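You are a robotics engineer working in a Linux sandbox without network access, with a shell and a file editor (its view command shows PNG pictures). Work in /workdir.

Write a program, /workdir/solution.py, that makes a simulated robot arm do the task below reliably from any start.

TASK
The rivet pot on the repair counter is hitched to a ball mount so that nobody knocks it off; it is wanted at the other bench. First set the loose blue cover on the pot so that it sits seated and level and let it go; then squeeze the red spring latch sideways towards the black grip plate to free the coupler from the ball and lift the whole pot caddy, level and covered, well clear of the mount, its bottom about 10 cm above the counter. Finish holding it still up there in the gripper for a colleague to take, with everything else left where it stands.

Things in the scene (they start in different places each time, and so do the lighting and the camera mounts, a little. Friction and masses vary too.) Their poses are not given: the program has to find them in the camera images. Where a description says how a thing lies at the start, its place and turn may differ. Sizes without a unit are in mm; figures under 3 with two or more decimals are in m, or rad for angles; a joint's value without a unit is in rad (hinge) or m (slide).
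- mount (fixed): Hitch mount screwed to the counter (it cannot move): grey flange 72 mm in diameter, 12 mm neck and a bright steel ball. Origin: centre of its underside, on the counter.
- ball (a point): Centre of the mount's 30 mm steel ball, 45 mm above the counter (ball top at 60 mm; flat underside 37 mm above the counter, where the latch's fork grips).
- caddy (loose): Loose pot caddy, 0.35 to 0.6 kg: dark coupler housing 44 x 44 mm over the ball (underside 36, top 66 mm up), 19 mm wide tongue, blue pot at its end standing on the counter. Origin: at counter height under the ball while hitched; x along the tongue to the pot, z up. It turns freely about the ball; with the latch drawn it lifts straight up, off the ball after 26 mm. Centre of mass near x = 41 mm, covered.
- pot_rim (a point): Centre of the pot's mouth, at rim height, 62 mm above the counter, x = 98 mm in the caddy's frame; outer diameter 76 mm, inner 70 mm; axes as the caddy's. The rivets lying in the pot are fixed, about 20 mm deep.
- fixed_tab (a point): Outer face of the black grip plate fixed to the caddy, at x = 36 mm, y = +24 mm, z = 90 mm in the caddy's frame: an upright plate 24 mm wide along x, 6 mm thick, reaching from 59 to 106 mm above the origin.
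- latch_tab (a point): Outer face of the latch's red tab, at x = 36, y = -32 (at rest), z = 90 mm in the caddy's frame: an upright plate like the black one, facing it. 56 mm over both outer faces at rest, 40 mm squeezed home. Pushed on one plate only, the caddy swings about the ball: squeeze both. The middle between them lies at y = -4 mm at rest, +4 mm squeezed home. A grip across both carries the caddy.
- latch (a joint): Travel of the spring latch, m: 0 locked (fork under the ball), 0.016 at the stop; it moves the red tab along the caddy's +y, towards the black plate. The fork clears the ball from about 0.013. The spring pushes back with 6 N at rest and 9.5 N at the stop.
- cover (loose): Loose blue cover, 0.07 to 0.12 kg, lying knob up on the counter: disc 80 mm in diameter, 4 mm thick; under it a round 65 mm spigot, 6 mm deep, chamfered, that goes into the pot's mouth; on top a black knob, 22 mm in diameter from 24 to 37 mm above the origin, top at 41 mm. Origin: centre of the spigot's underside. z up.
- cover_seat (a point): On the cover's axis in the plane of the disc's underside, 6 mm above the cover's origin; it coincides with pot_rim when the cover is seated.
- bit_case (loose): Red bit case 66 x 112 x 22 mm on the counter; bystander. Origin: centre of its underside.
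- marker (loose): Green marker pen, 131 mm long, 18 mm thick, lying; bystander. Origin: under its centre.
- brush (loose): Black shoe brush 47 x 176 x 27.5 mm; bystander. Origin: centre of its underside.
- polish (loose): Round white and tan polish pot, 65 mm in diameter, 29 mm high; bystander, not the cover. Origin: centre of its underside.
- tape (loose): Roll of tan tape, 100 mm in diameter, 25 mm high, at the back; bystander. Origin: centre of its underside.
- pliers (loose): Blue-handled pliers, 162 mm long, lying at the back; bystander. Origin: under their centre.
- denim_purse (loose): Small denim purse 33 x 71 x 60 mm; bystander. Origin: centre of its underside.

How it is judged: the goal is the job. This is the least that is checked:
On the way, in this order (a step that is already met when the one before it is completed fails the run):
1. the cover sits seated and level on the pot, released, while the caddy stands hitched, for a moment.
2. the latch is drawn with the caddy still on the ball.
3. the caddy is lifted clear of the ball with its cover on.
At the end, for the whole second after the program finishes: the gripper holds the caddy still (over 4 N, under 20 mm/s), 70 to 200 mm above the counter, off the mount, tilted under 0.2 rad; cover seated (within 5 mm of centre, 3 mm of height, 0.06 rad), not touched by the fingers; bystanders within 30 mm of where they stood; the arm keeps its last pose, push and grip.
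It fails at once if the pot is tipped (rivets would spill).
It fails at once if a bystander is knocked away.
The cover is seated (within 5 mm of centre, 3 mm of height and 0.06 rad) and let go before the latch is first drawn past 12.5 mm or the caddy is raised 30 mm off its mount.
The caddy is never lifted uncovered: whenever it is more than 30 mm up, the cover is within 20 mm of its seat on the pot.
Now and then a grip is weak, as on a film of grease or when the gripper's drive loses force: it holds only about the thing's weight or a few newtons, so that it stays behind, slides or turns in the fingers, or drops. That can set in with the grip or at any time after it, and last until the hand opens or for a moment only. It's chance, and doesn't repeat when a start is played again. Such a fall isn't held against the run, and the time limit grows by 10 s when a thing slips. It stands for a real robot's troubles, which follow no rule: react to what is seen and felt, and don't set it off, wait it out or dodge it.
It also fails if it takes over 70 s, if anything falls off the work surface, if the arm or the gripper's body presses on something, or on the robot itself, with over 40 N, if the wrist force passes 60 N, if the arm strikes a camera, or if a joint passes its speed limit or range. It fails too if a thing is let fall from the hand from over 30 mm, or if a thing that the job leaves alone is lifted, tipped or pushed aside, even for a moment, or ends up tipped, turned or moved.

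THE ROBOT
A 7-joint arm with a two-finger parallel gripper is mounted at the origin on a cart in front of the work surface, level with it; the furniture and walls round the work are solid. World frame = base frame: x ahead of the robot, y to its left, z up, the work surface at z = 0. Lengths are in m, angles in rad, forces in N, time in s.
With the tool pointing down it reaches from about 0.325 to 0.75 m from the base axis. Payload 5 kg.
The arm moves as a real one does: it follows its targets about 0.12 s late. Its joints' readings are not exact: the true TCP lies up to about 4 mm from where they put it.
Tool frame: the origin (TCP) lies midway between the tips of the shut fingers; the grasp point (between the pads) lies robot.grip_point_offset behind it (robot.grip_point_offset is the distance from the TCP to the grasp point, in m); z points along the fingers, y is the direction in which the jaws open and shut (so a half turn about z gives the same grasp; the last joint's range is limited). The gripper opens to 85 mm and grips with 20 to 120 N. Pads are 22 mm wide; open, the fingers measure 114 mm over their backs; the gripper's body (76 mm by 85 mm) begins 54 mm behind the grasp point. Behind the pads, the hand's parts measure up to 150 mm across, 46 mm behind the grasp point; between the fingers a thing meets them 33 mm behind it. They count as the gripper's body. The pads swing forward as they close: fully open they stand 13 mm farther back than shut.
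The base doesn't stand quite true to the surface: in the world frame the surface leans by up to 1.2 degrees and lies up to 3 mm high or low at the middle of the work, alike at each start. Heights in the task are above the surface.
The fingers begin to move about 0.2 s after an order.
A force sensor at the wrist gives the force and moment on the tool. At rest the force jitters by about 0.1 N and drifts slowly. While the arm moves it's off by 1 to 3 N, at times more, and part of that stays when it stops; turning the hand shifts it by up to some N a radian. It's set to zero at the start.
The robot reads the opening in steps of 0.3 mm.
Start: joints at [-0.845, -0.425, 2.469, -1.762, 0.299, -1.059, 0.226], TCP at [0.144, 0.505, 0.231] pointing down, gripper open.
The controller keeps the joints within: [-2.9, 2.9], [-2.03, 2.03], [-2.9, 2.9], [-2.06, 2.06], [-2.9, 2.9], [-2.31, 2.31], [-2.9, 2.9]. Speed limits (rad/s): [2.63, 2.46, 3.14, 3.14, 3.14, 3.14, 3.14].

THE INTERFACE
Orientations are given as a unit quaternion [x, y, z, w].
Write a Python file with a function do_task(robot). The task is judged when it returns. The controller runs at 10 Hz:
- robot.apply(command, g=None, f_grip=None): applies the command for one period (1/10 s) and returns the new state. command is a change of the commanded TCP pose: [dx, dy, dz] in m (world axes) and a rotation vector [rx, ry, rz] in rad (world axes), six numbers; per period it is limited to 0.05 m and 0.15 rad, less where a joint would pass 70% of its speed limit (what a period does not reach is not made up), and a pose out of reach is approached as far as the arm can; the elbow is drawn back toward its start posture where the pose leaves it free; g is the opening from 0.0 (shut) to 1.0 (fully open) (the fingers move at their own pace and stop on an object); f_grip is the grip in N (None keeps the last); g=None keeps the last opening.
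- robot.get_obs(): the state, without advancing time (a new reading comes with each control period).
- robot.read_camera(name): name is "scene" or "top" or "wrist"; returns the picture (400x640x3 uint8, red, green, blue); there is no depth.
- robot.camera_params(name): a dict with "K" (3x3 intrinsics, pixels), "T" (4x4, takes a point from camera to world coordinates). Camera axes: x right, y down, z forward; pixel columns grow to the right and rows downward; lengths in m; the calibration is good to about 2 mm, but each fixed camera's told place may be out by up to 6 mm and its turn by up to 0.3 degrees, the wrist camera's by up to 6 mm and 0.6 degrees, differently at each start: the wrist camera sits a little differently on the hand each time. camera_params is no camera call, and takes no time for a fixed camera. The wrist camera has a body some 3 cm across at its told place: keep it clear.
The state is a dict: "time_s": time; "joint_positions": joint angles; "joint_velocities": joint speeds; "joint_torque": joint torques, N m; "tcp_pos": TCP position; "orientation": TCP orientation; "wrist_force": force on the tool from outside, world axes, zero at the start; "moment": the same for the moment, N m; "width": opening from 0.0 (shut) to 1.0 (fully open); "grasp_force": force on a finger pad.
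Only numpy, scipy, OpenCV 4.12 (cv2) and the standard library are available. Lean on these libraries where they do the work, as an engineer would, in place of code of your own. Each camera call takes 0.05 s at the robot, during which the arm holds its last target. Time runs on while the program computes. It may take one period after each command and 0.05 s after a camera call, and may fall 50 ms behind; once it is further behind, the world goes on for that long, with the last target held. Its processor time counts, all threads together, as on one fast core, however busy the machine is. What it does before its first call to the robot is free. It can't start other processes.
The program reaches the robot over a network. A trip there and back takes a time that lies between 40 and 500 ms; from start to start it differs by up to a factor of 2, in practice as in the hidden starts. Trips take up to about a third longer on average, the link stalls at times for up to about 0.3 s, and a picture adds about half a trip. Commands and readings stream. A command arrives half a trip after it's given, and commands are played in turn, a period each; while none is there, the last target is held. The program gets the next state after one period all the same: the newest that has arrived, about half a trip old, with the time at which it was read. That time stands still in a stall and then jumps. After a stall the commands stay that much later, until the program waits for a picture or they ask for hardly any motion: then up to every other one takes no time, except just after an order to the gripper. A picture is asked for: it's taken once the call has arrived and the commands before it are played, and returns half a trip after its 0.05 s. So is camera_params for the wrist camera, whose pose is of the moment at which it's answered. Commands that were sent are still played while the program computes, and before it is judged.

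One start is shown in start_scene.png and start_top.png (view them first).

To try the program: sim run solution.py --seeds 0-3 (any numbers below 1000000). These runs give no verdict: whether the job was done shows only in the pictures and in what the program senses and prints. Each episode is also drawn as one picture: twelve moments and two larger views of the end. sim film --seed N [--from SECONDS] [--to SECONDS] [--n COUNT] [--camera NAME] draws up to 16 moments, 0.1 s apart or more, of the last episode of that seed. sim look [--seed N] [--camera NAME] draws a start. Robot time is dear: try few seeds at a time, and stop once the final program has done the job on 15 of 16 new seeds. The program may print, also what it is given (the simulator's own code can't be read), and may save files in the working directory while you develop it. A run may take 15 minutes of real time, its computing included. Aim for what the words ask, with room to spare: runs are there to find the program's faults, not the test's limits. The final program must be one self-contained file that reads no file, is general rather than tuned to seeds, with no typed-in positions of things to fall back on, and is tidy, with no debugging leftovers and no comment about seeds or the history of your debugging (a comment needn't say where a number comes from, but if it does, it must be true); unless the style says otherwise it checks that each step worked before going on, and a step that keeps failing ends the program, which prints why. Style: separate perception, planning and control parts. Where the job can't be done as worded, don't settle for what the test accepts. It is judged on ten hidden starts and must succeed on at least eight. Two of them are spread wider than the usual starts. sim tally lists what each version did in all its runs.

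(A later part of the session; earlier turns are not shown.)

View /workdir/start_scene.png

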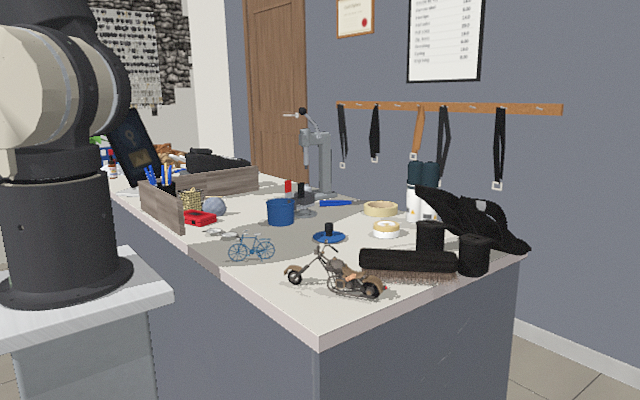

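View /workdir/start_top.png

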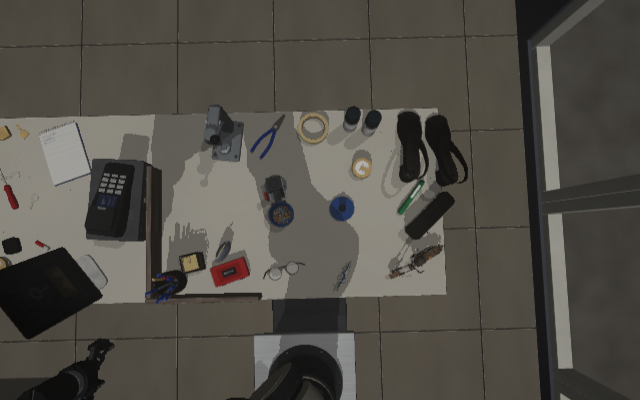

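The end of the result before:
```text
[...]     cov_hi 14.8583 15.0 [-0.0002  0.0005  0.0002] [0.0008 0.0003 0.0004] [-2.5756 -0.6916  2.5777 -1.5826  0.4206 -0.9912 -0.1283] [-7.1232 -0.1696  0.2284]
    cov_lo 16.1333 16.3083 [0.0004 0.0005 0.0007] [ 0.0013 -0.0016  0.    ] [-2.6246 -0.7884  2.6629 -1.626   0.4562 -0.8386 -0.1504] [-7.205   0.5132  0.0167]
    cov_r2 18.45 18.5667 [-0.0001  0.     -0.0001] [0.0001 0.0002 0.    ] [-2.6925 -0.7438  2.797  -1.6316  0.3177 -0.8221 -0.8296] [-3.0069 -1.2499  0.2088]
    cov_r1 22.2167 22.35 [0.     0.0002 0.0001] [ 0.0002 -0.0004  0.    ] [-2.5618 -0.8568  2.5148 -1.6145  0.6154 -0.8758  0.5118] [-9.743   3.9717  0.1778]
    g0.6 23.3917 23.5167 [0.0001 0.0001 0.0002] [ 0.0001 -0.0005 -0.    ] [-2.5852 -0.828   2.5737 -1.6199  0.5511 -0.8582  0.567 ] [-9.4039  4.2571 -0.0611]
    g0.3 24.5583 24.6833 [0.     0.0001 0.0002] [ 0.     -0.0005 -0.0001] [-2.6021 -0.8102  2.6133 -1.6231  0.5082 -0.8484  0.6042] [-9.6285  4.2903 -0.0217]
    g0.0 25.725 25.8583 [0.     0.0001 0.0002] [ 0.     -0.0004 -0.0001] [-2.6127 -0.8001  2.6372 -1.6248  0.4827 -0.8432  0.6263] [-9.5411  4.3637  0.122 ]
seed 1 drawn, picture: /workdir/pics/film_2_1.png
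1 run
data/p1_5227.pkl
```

```bash
cd /workdir; python3 - <<'E'
import cv2,numpy as np,pickle
sh,log=pickle.load(open('data/p1_5227.pkl','rb'))
ims=[s['im'][...,::-1] for s in sh[3:]]+[sh[1]['im'][...,::-1]]
cv2.imwrite('data/m.png',np.vstack([np.hstack(ims[i*3:i*3+3]) for i in range(4)]))
cv2.imwrite('data/a.png',cv2.resize(ims[1][50:330,150:450],None,fx=4,fy=4,interpolation=cv2.INTER_CUBIC))
from scipy.spatial.transform import Rotation as R
np.set_printoptions(precision=4,suppress=True,linewidth=150)
for s in sh[2:]:
    o=s['o'];T=np.eye(4);T[:3,:3]=R.from_quat(o['orientation']).as_matrix();T[:3,3]=o['tcp_pos']
    H=np.linalg.inv(T)@np.array(s['cp']['T']);print(s['tag'],H[:3,3],R.from_matrix(H[:3,:3]).as_rotvec(),o['width'])
for p,o in log[-32:]: print(o['time_s'],o['width'],o['grasp_force'])
E
```

View /workdir/data/m.png

View /workdir/data/a.png

View /workdir/pics/film_2_1.png

```text
w0 [ 0.0843  0.022  -0.1429] [-0.261  -0.2615  1.5558] 1.0004683840749415
pot_hi [ 0.0844  0.0223 -0.1427] [-0.2614 -0.2614  1.5563] 1.0004683840749415
pot_lo [ 0.0843  0.0222 -0.1424] [-0.2621 -0.2612  1.556 ] 1.0004683840749415
pot_r1 [ 0.0842  0.022  -0.1429] [-0.2613 -0.2619  1.5555] 1.0004683840749415
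pot_r2 [ 0.0844  0.022  -0.1429] [-0.2613 -0.2614  1.5559] 1.0004683840749415
cov_hi [ 0.0843  0.0222 -0.1429] [-0.261  -0.2616  1.556 ] 1.0004683840749415
cov_lo [ 0.0842  0.0221 -0.1427] [-0.2616 -0.2617  1.5559] 1.0004683840749415
cov_r2 [ 0.0843  0.0221 -0.143 ] [-0.2612 -0.2615  1.556 ] 1.0004683840749415
cov_r1 [ 0.0843  0.022  -0.1429] [-0.2609 -0.262   1.5556] 1.0004683840749415
g0.6 [ 0.0843  0.022  -0.143 ] [-0.2609 -0.2619  1.5557] 0.5995316159250585
g0.3 [ 0.0843  0.022  -0.143 ] [-0.2609 -0.2617  1.5557] 0.2997658079625293
g0.0 [ 0.0843  0.022  -0.143 ] [-0.2609 -0.2616  1.5558] 0.0
22.125 1.0004683840749415 0.0
22.2167 1.0004683840749415 0.0
22.5 1.0004683840749415 0.0
22.5917 1.0004683840749415 0.0
22.7 0.9217798594847776 0.0
22.8 0.760655737704918 0.0
22.8917 0.6107728337236534 0.0
23.0 0.5995316159250585 0.0
23.1 0.5995316159250585 0.0
23.1917 0.5995316159250585 0.0
23.3 0.5995316159250585 0.0
23.3917 0.5995316159250585 0.0
23.6667 0.5995316159250585 0.0
23.7583 0.5995316159250585 0.0
23.8667 0.517096018735363 0.0
23.9583 0.3559718969555035 0.0
24.0583 0.2997658079625293 0.0
24.1583 0.2997658079625293 0.0
24.2583 0.2997658079625293 0.0
24.3583 0.2997658079625293 0.0
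24.4667 0.2997658079625293 0.0
24.5583 0.2997658079625293 0.0
24.825 0.2997658079625293 0.0
24.925 0.2997658079625293 0.0
25.0333 0.2173302107728337 0.0
25.125 0.05620608899297424 0.0
25.2333 0.0 0.0
25.325 0.0 0.0
25.4333 0.0 0.0
25.5333 0.0 0.0
25.6333 0.0 0.0
25.725 0.0 0.0
```

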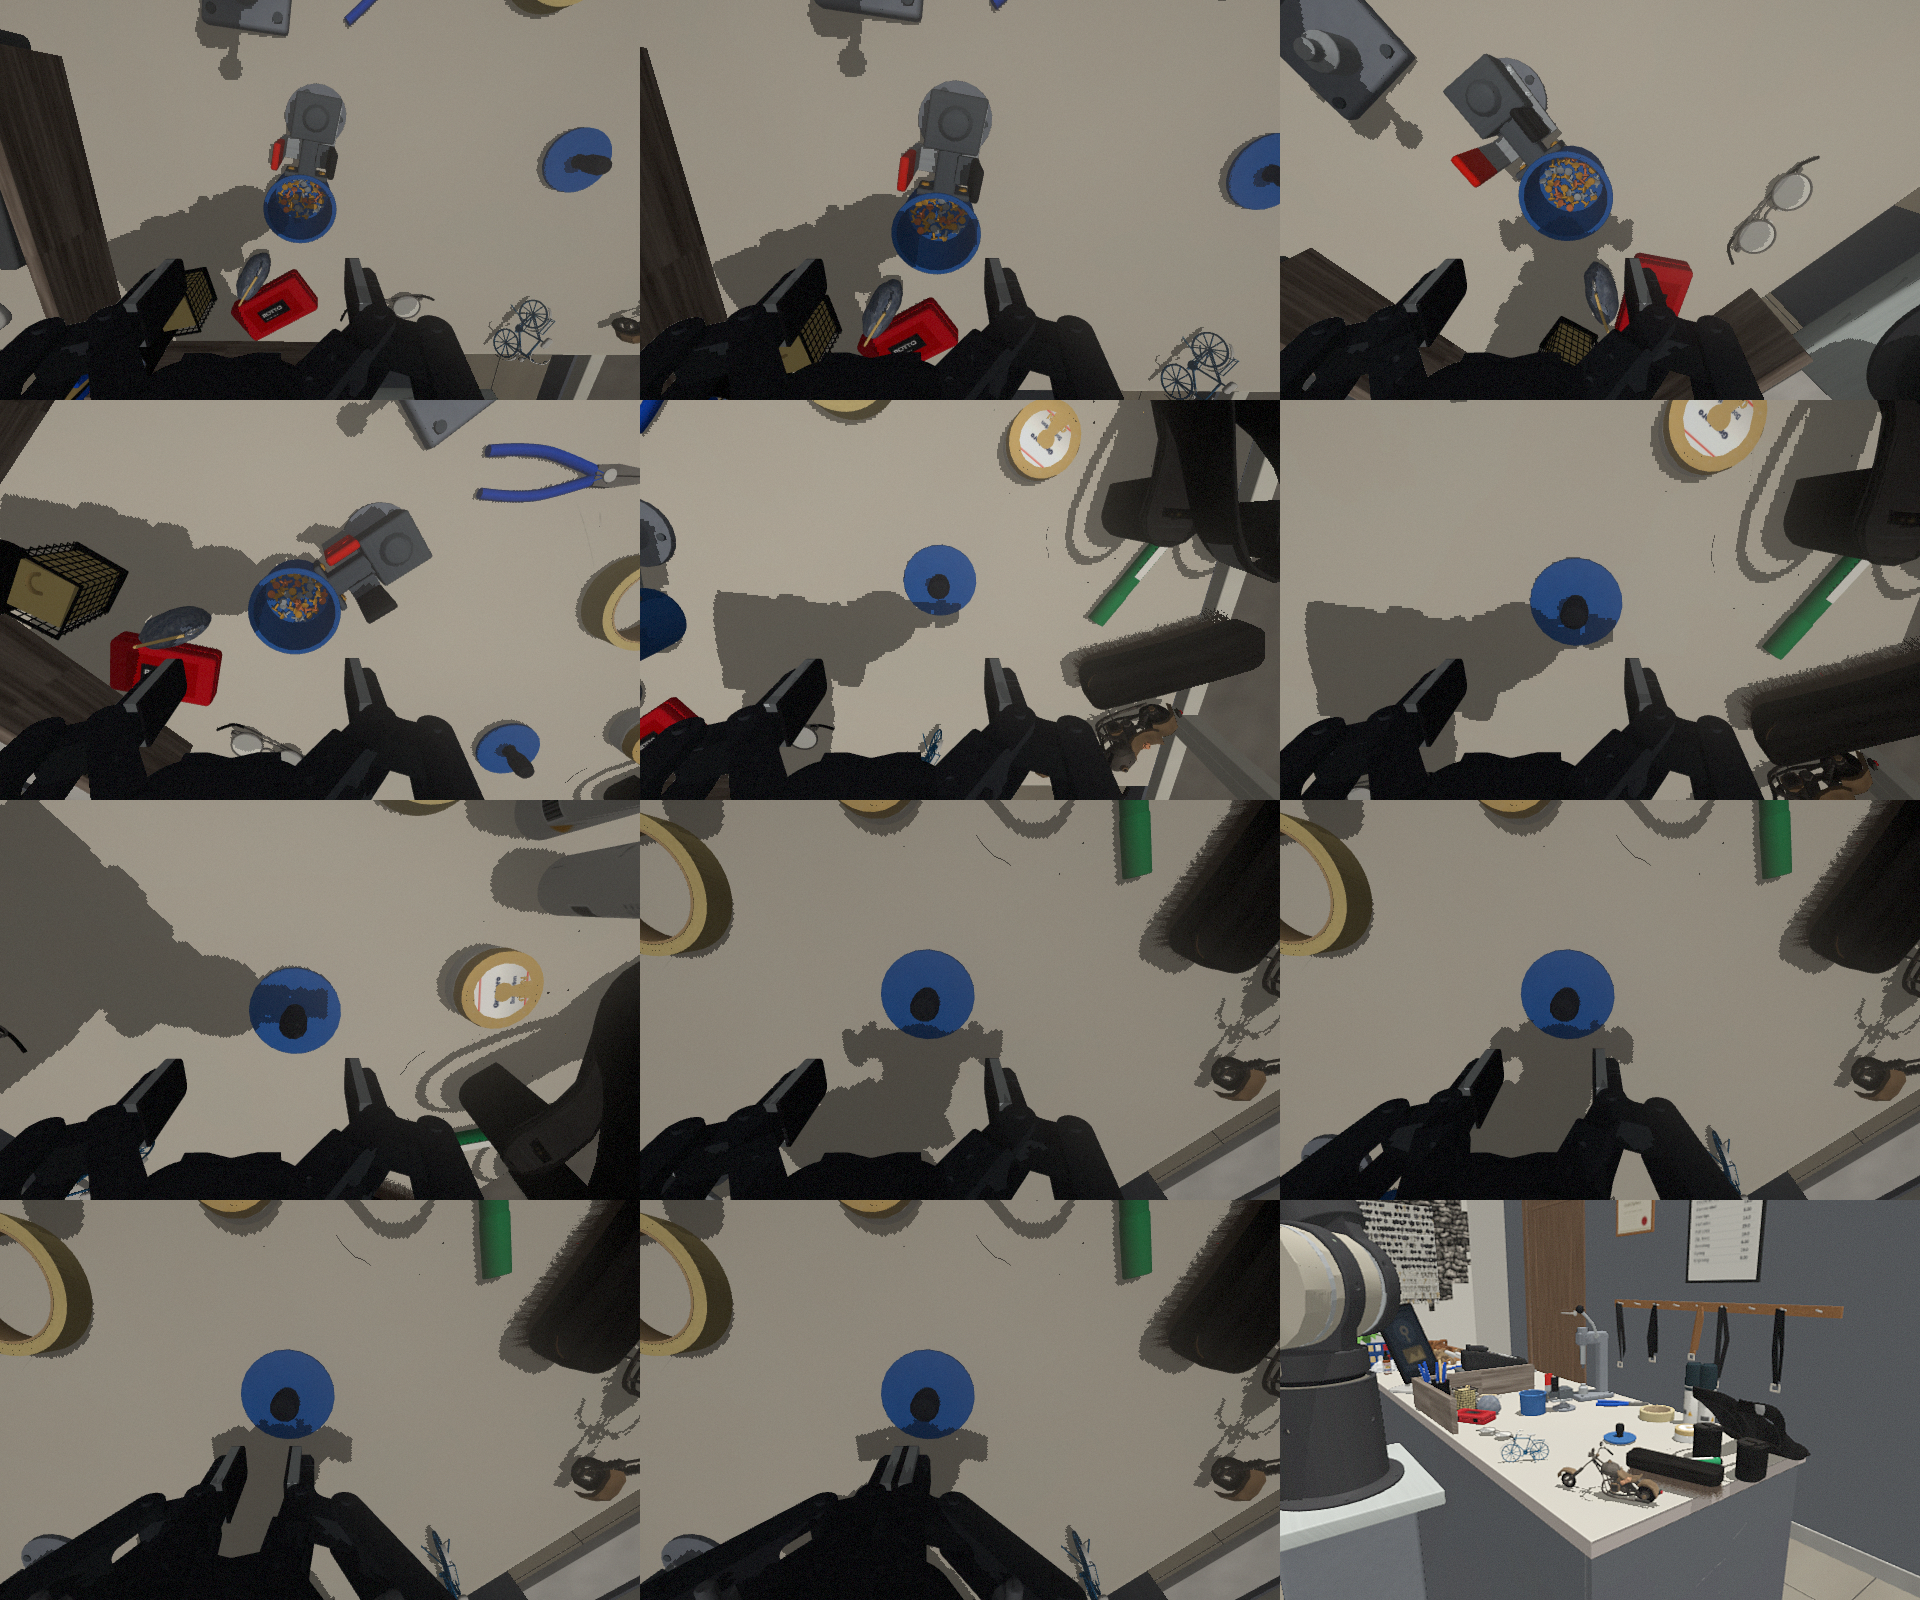

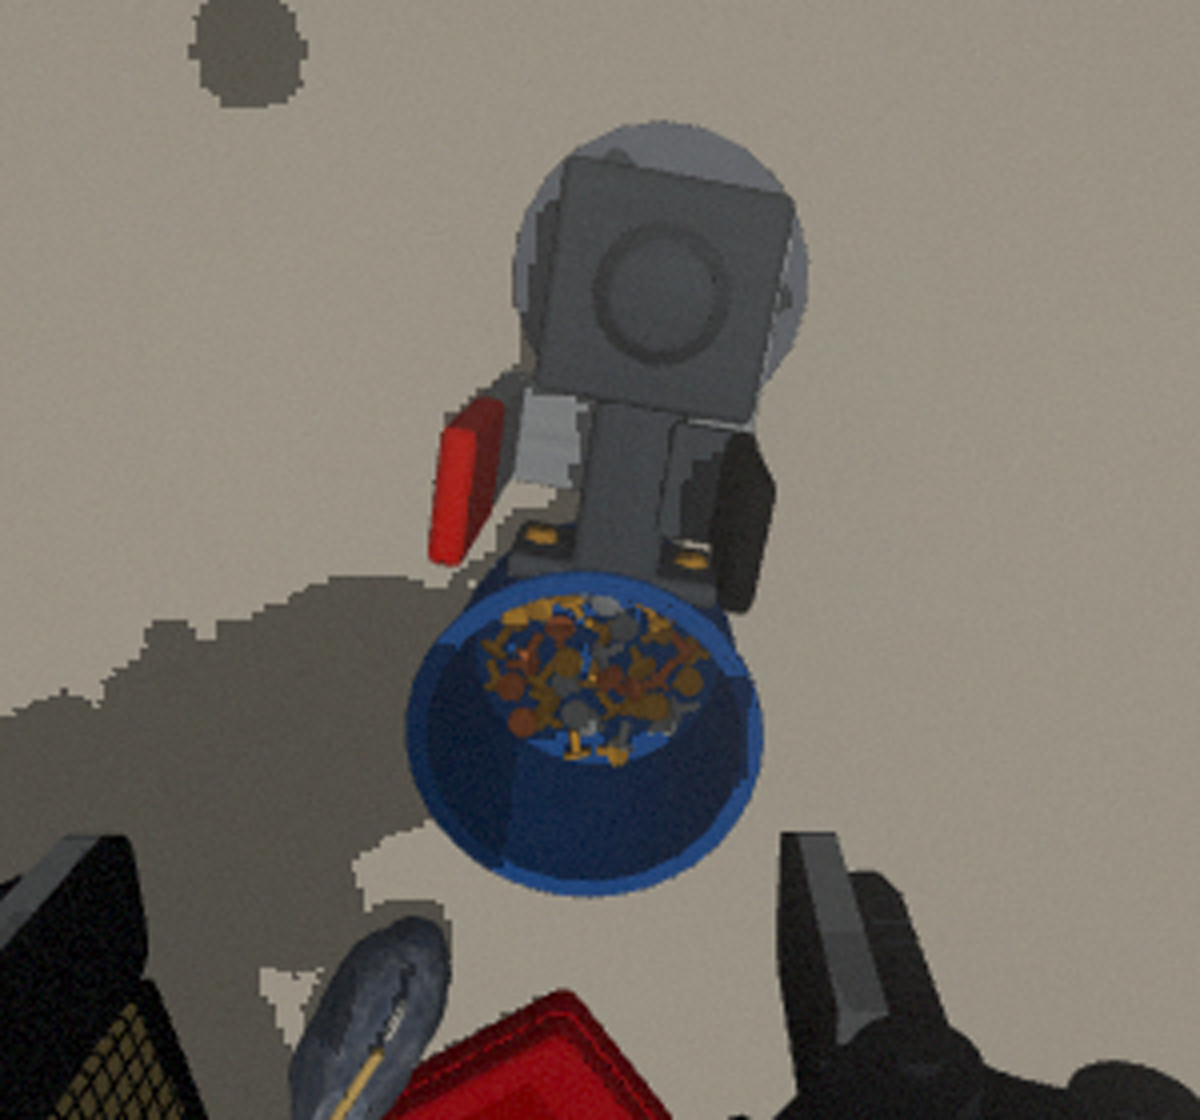

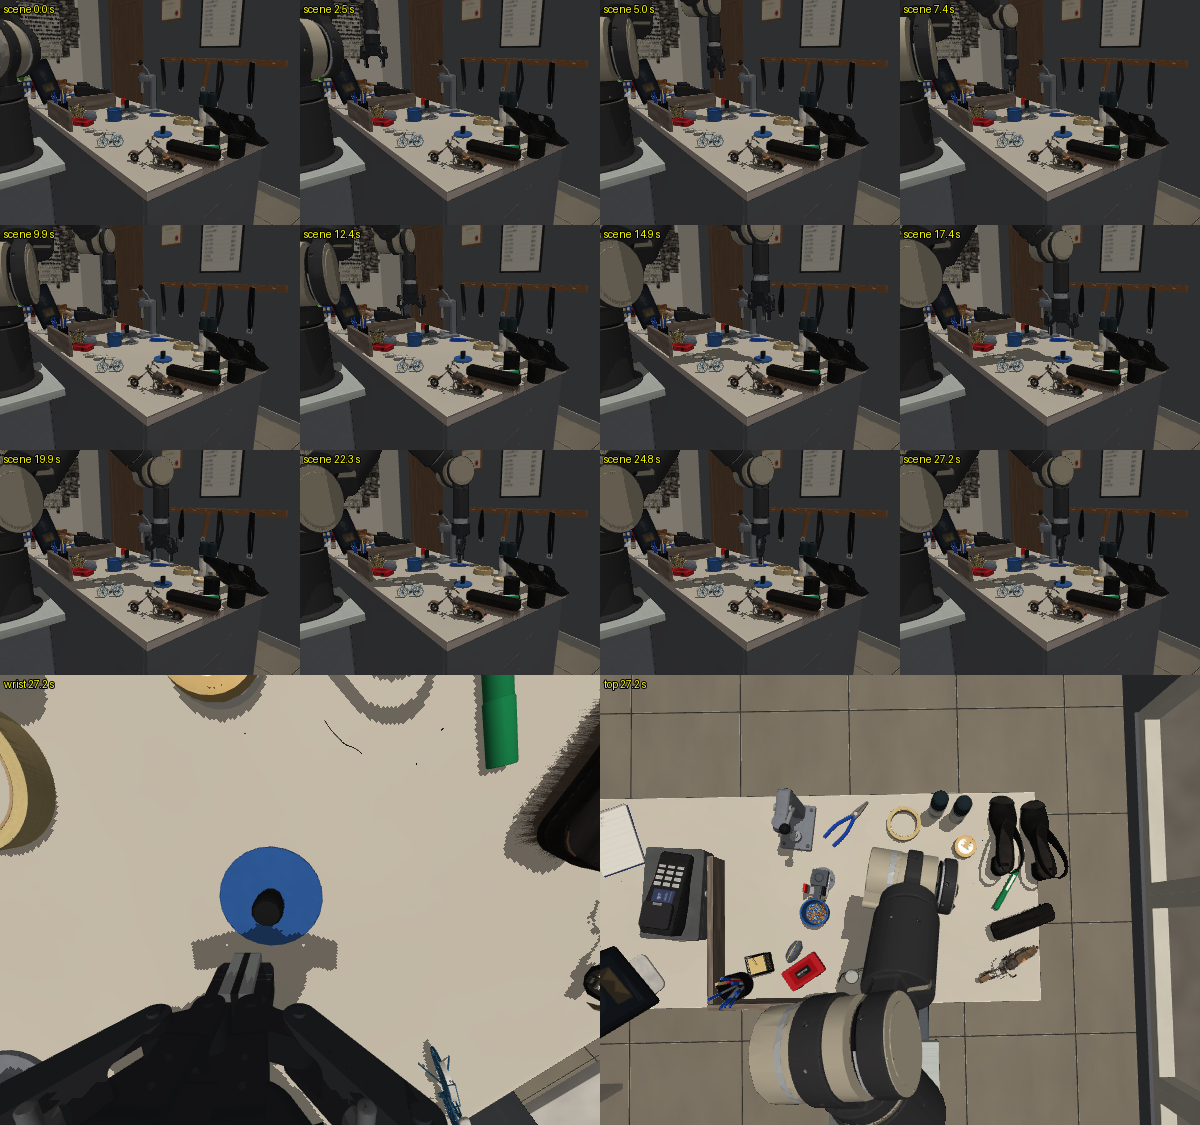

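```bash
cd /workdir; python3 - <<'E'
import cv2,numpy as np,pickle
sh,log=pickle.load(open('data/p1_5227.pkl','rb'))
I=lambda i:sh[i]['im'][...,::-1]
z=lambda im,f:cv2.resize(im,None,fx=f,fy=f,interpolation=cv2.INTER_CUBIC)
a=z(I(1)[80:280,200:550],4); b=z(I(0)[80:280,150:500],4)
cv2.imwrite('data/m.png',np.vstack([a,b]))
cv2.imwrite('data/a.png',np.vstack([np.hstack([z(I(3)[115:205,530:620],8),z(I(6)[305:395,465:555],8)]),np.hstack([z(I(8)[155:245,250:340],8),z(I(5)[50:230,150:330],4)])]))
E
```

View /workdir/data/m.png

View /workdir/data/a.png

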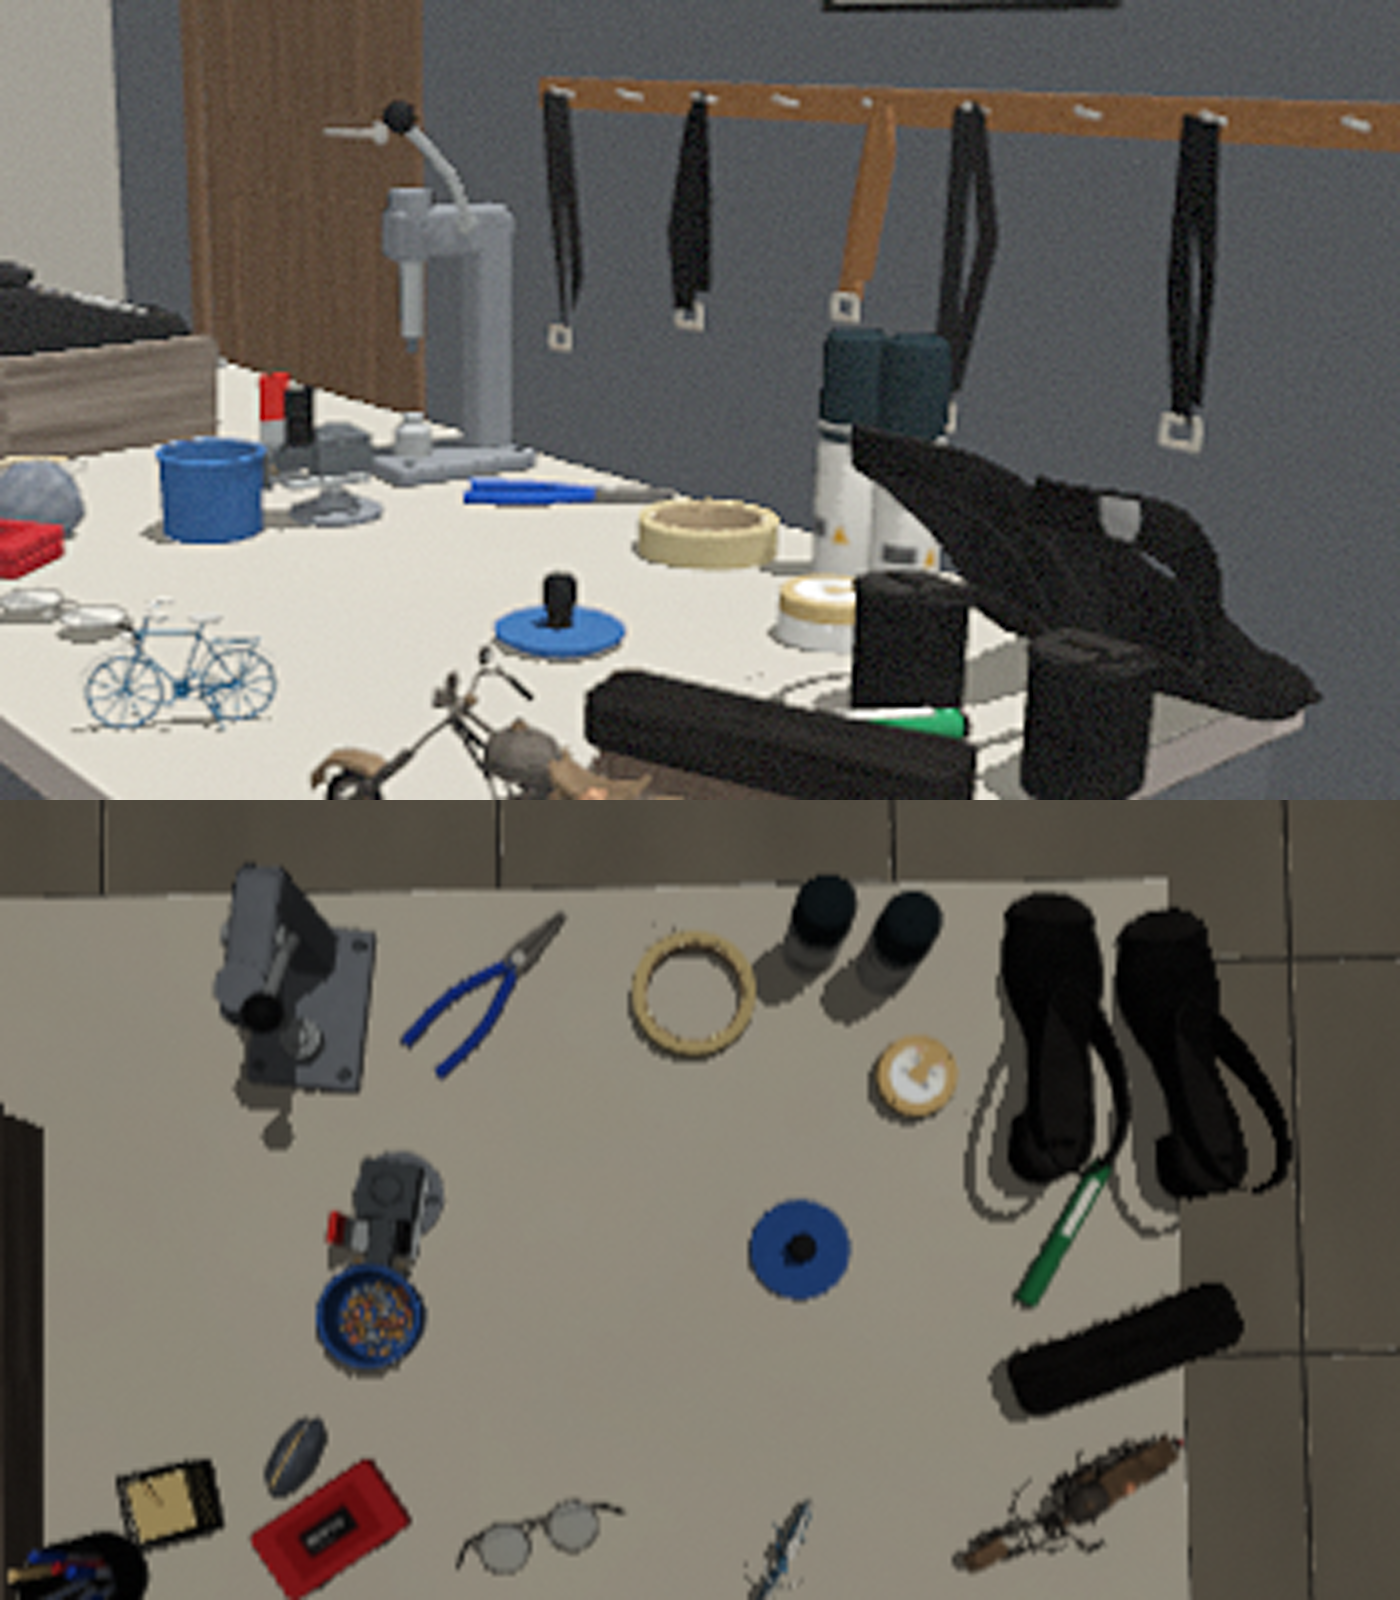

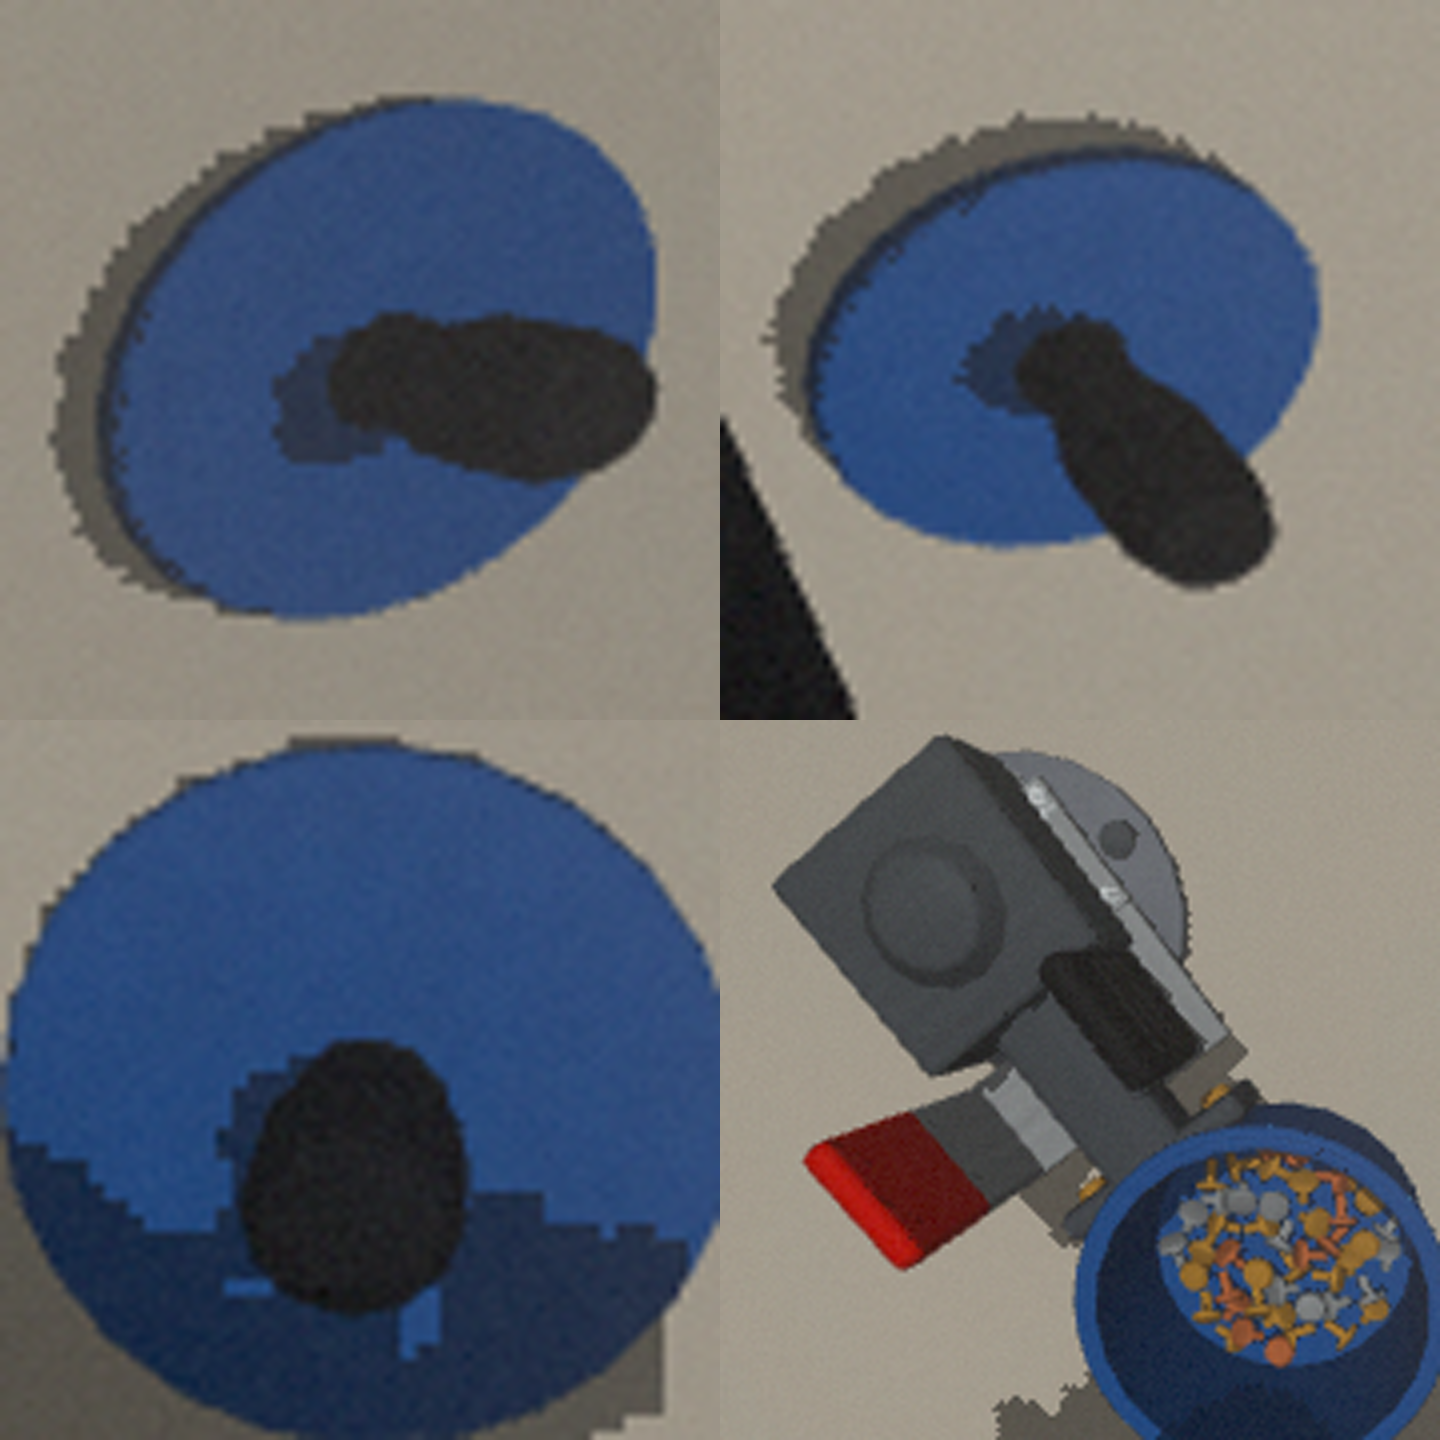

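```bash
cd /workdir; cat > dev/fit0.py <<'E'
import cv2,numpy as np,pickle,time
from scipy.spatial.transform import Rotation as R
from scipy.optimize import least_squares
from scipy.ndimage import map_coordinates
np.set_printoptions(precision=4,suppress=True,linewidth=150)
sh,log=pickle.load(open('data/p1_5227.pkl','rb'))
def tri(a,b):
    A=np.zeros((3,3));c=np.zeros(3)
    for s,uv in ((sh[0],a),(sh[1],b)):
        T=np.array(s['cp']['T']);d=T[:3,:3]@np.linalg.solve(s['cp']['K'],[*uv,1]);d/=np.linalg.norm(d);M=np.eye(3)-np.outer(d,d);A+=M;c+=M@T[:3,3]
    return np.linalg.solve(A,c)
print('press ball',tri((215.5,132.5),(299.5,109.2)),'head',tri((212,128),(302,127)),'shoe',tri((412,172),(414,187)),'can',tri((356,106),(414,163)))
def pose(p,rv):
    T=np.eye(4);T[:3,:3]=cv2.Rodrigues(np.array(rv,float))[0];T[:3,3]=p;return T
def tool(o): return pose(o['tcp_pos'],R.from_quat(o['orientation']).as_rotvec())
H0=np.linalg.inv(tool(sh[2]['o']))@np.array(sh[2]['cp']['T']);K=np.array(sh[2]['cp']['K'])
def ring(r,z,x=0,n=48):
    a=np.arange(n)*2*np.pi/n;return np.c_[x+r*np.cos(a),r*np.sin(a),z+0*a]
def box(x,y,z): return np.array([[a,b,c] for a in x for b in y for c in z])
def parts(s): return dict(disc=np.r_[ring(s[0],.006),ring(s[0],.010)],pot=np.r_[ring(s[1],.062,.098),ring(s[1],.059,.098),ring(s[2],0.001,.098)],red=box((.024+s[3],.048-s[3]),(-.032+s[4],-.026-s[4]),(s[5],.106)))
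def proj(T,P):
    q=(P@T[:3,:3].T+T[:3,3])@K.T;return q[:,:2]/q[:,2:]
def edges(im,T,P,kind,reach):
    uv=proj(T,P);h=cv2.convexHull(uv.astype('f4'),returnPoints=False)[:,0];I=[];J=[];W=[]
    for i,j in zip(h,np.roll(h,-1)):
        L=np.linalg.norm(uv[i]-uv[j]);n=max(1,int(L/3)) if L>2 else 0
        for k in range(n):I.append(i);J.append(j);W.append((k+.5)/n)
    W=np.array(W)[:,None];X=P[I]*(1-W)+P[J]*W;x=proj(T,X);t=uv[J]-uv[I];N=np.c_[t[:,1],-t[:,0]];N/=np.linalg.norm(N,axis=1)[:,None]
    s=np.arange(-reach-2,reach+2.01,.5);g=(x[:,None]+N[:,None]*s[None,:,None]).astype('f4')
    c=cv2.remap(im.astype('f4'),g[...,0],g[...,1],cv2.INTER_LINEAR,borderMode=cv2.BORDER_REPLICATE)
    sc=(c[...,2]-c[...,0])/(c.sum(2)+15)>.14 if kind!='red' else (c[...,0]-np.maximum(c[...,1],c[...,2]))/(c.sum(2)+15)>.25
    tr=sc[:,:-1]&~sc[:,1:];cost=np.where(tr,np.abs(s[:-1]+.25),99);cost[:,:4]=99;cost[:,-4:]=99;k=cost.argmin(1);ok=cost.min(1)<99
    k=np.clip(k,4,len(s)-6);d=np.linalg.norm(np.diff(c,axis=1),axis=2);idx=k[:,None]+np.arange(-3,4);w=np.take_along_axis(d,idx,1)**2
    e=((s[idx]+.25)*w).sum(1)/(w.sum(1)+1e-9)
    return np.array(I)[ok],np.array(J)[ok],W[ok],(x+N*e[:,None])[ok],N[ok]
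def unpack(v):
    H=H0@pose(v[:3],v[3:6]);L=pose([0,0,0],[v[6],v[7],0])
    C=L.copy();C[:3,3]=v[8:11];D=L@pose([0,0,0],[0,0,v[14]]);D[:3,3]=v[11:14]
    return H,dict(disc=C,pot=D,red=D),parts(v[15:])
v=np.r_[np.zeros(8),.5696,-.1436,0,.62,.175,0,np.pi-.17,.04,.038,.037,0,0,.074];v0=v.copy()
sig=np.r_[[.004]*3,[.006]*3,.015,.015,[1]*7,[.0005,.0005,.002,.001,.001,.01]]
obs=[(i,k) for i in (3,4,5,6) for k in('pot','red')]+[(i,'disc') for i in (7,8,9,10)]
for reach in (20,12,6,4,3,3):
    H,O,P=unpack(v);E=[edges(sh[i]['im'],np.linalg.inv(tool(sh[i]['o'])@H)@O[k],P[k],k,reach) for i,k in obs];TI=[np.linalg.inv(tool(sh[i]['o'])) for i,k in obs]
    def res(v,split=False):
        H,O,P=unpack(v);Hi=np.linalg.inv(H);r=[((proj(Hi@Ti@O[k],P[k][I]*(1-W)+P[k][J]*W)-x)*N).sum(1) for (i,k),Ti,(I,J,W,x,N) in zip(obs,TI,E)]
        return r if split else np.r_[np.concatenate(r),(v-v0)/sig*.5]
    v=least_squares(res,v,loss='soft_l1',f_scale=.5,x_scale=np.minimum(sig,.01)).x
print(v[:8],v[8:15],v[15:],sep='\n')
for (i,k),r in zip(obs,res(v,1)):print(sh[i]['tag'],k,len(r),'%.2f %.2f %.2f'%(np.median(r),np.median(abs(r)),r.std()))
H,O,P=unpack(v);out=[]
for i in range(3,11):
    im=cv2.resize(sh[i]['im'][...,::-1],None,fx=3,fy=3,interpolation=cv2.INTER_CUBIC)
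    for k in P:
        u=proj(np.linalg.inv(tool(sh[i]['o'])@H)@O[k],P[k]);cv2.polylines(im,[cv2.convexHull(((u*3+1)*16).astype('i4'))],True,(0,255,0),1,cv2.LINE_AA,4)
    out.append(im[330:850,650:1130])
cv2.imwrite('data/m.png',np.vstack([np.hstack(out[:4]),np.hstack(out[4:])]))
E
python3 dev/fit0.py
```

View /workdir/data/m.png

```text
press ball [0.7187 0.212  0.2887] head [0.7419 0.2342 0.2315] shoe [ 0.6241 -0.3208  0.1489] can [ 0.8134 -0.1618  0.1575]
[ 0.0061 -0.0021 -0.0005  0.0011 -0.0051  0.0163 -0.0029  0.0112]
[ 0.5735 -0.1541 -0.0015  0.6231  0.1632 -0.0017  2.9486]
[0.0398 0.0396 0.0207 0.0003 0.0001 0.0725]
pot_hi pot 48 0.02 0.19 0.54
pot_hi red 23 0.11 0.33 0.85
pot_lo pot 51 0.06 0.12 0.58
pot_lo red 31 -0.14 0.26 0.41
pot_r1 pot 61 -0.02 0.15 0.41
pot_r1 red 40 0.07 0.13 0.23
pot_r2 pot 58 -0.01 0.15 0.66
pot_r2 red 30 -0.07 0.24 0.64
cov_hi disc 48 -0.10 0.18 0.27
cov_lo disc 60 0.04 0.22 0.32
cov_r2 disc 58 0.02 0.23 0.36
cov_r1 disc 64 -0.01 0.13 0.24
```

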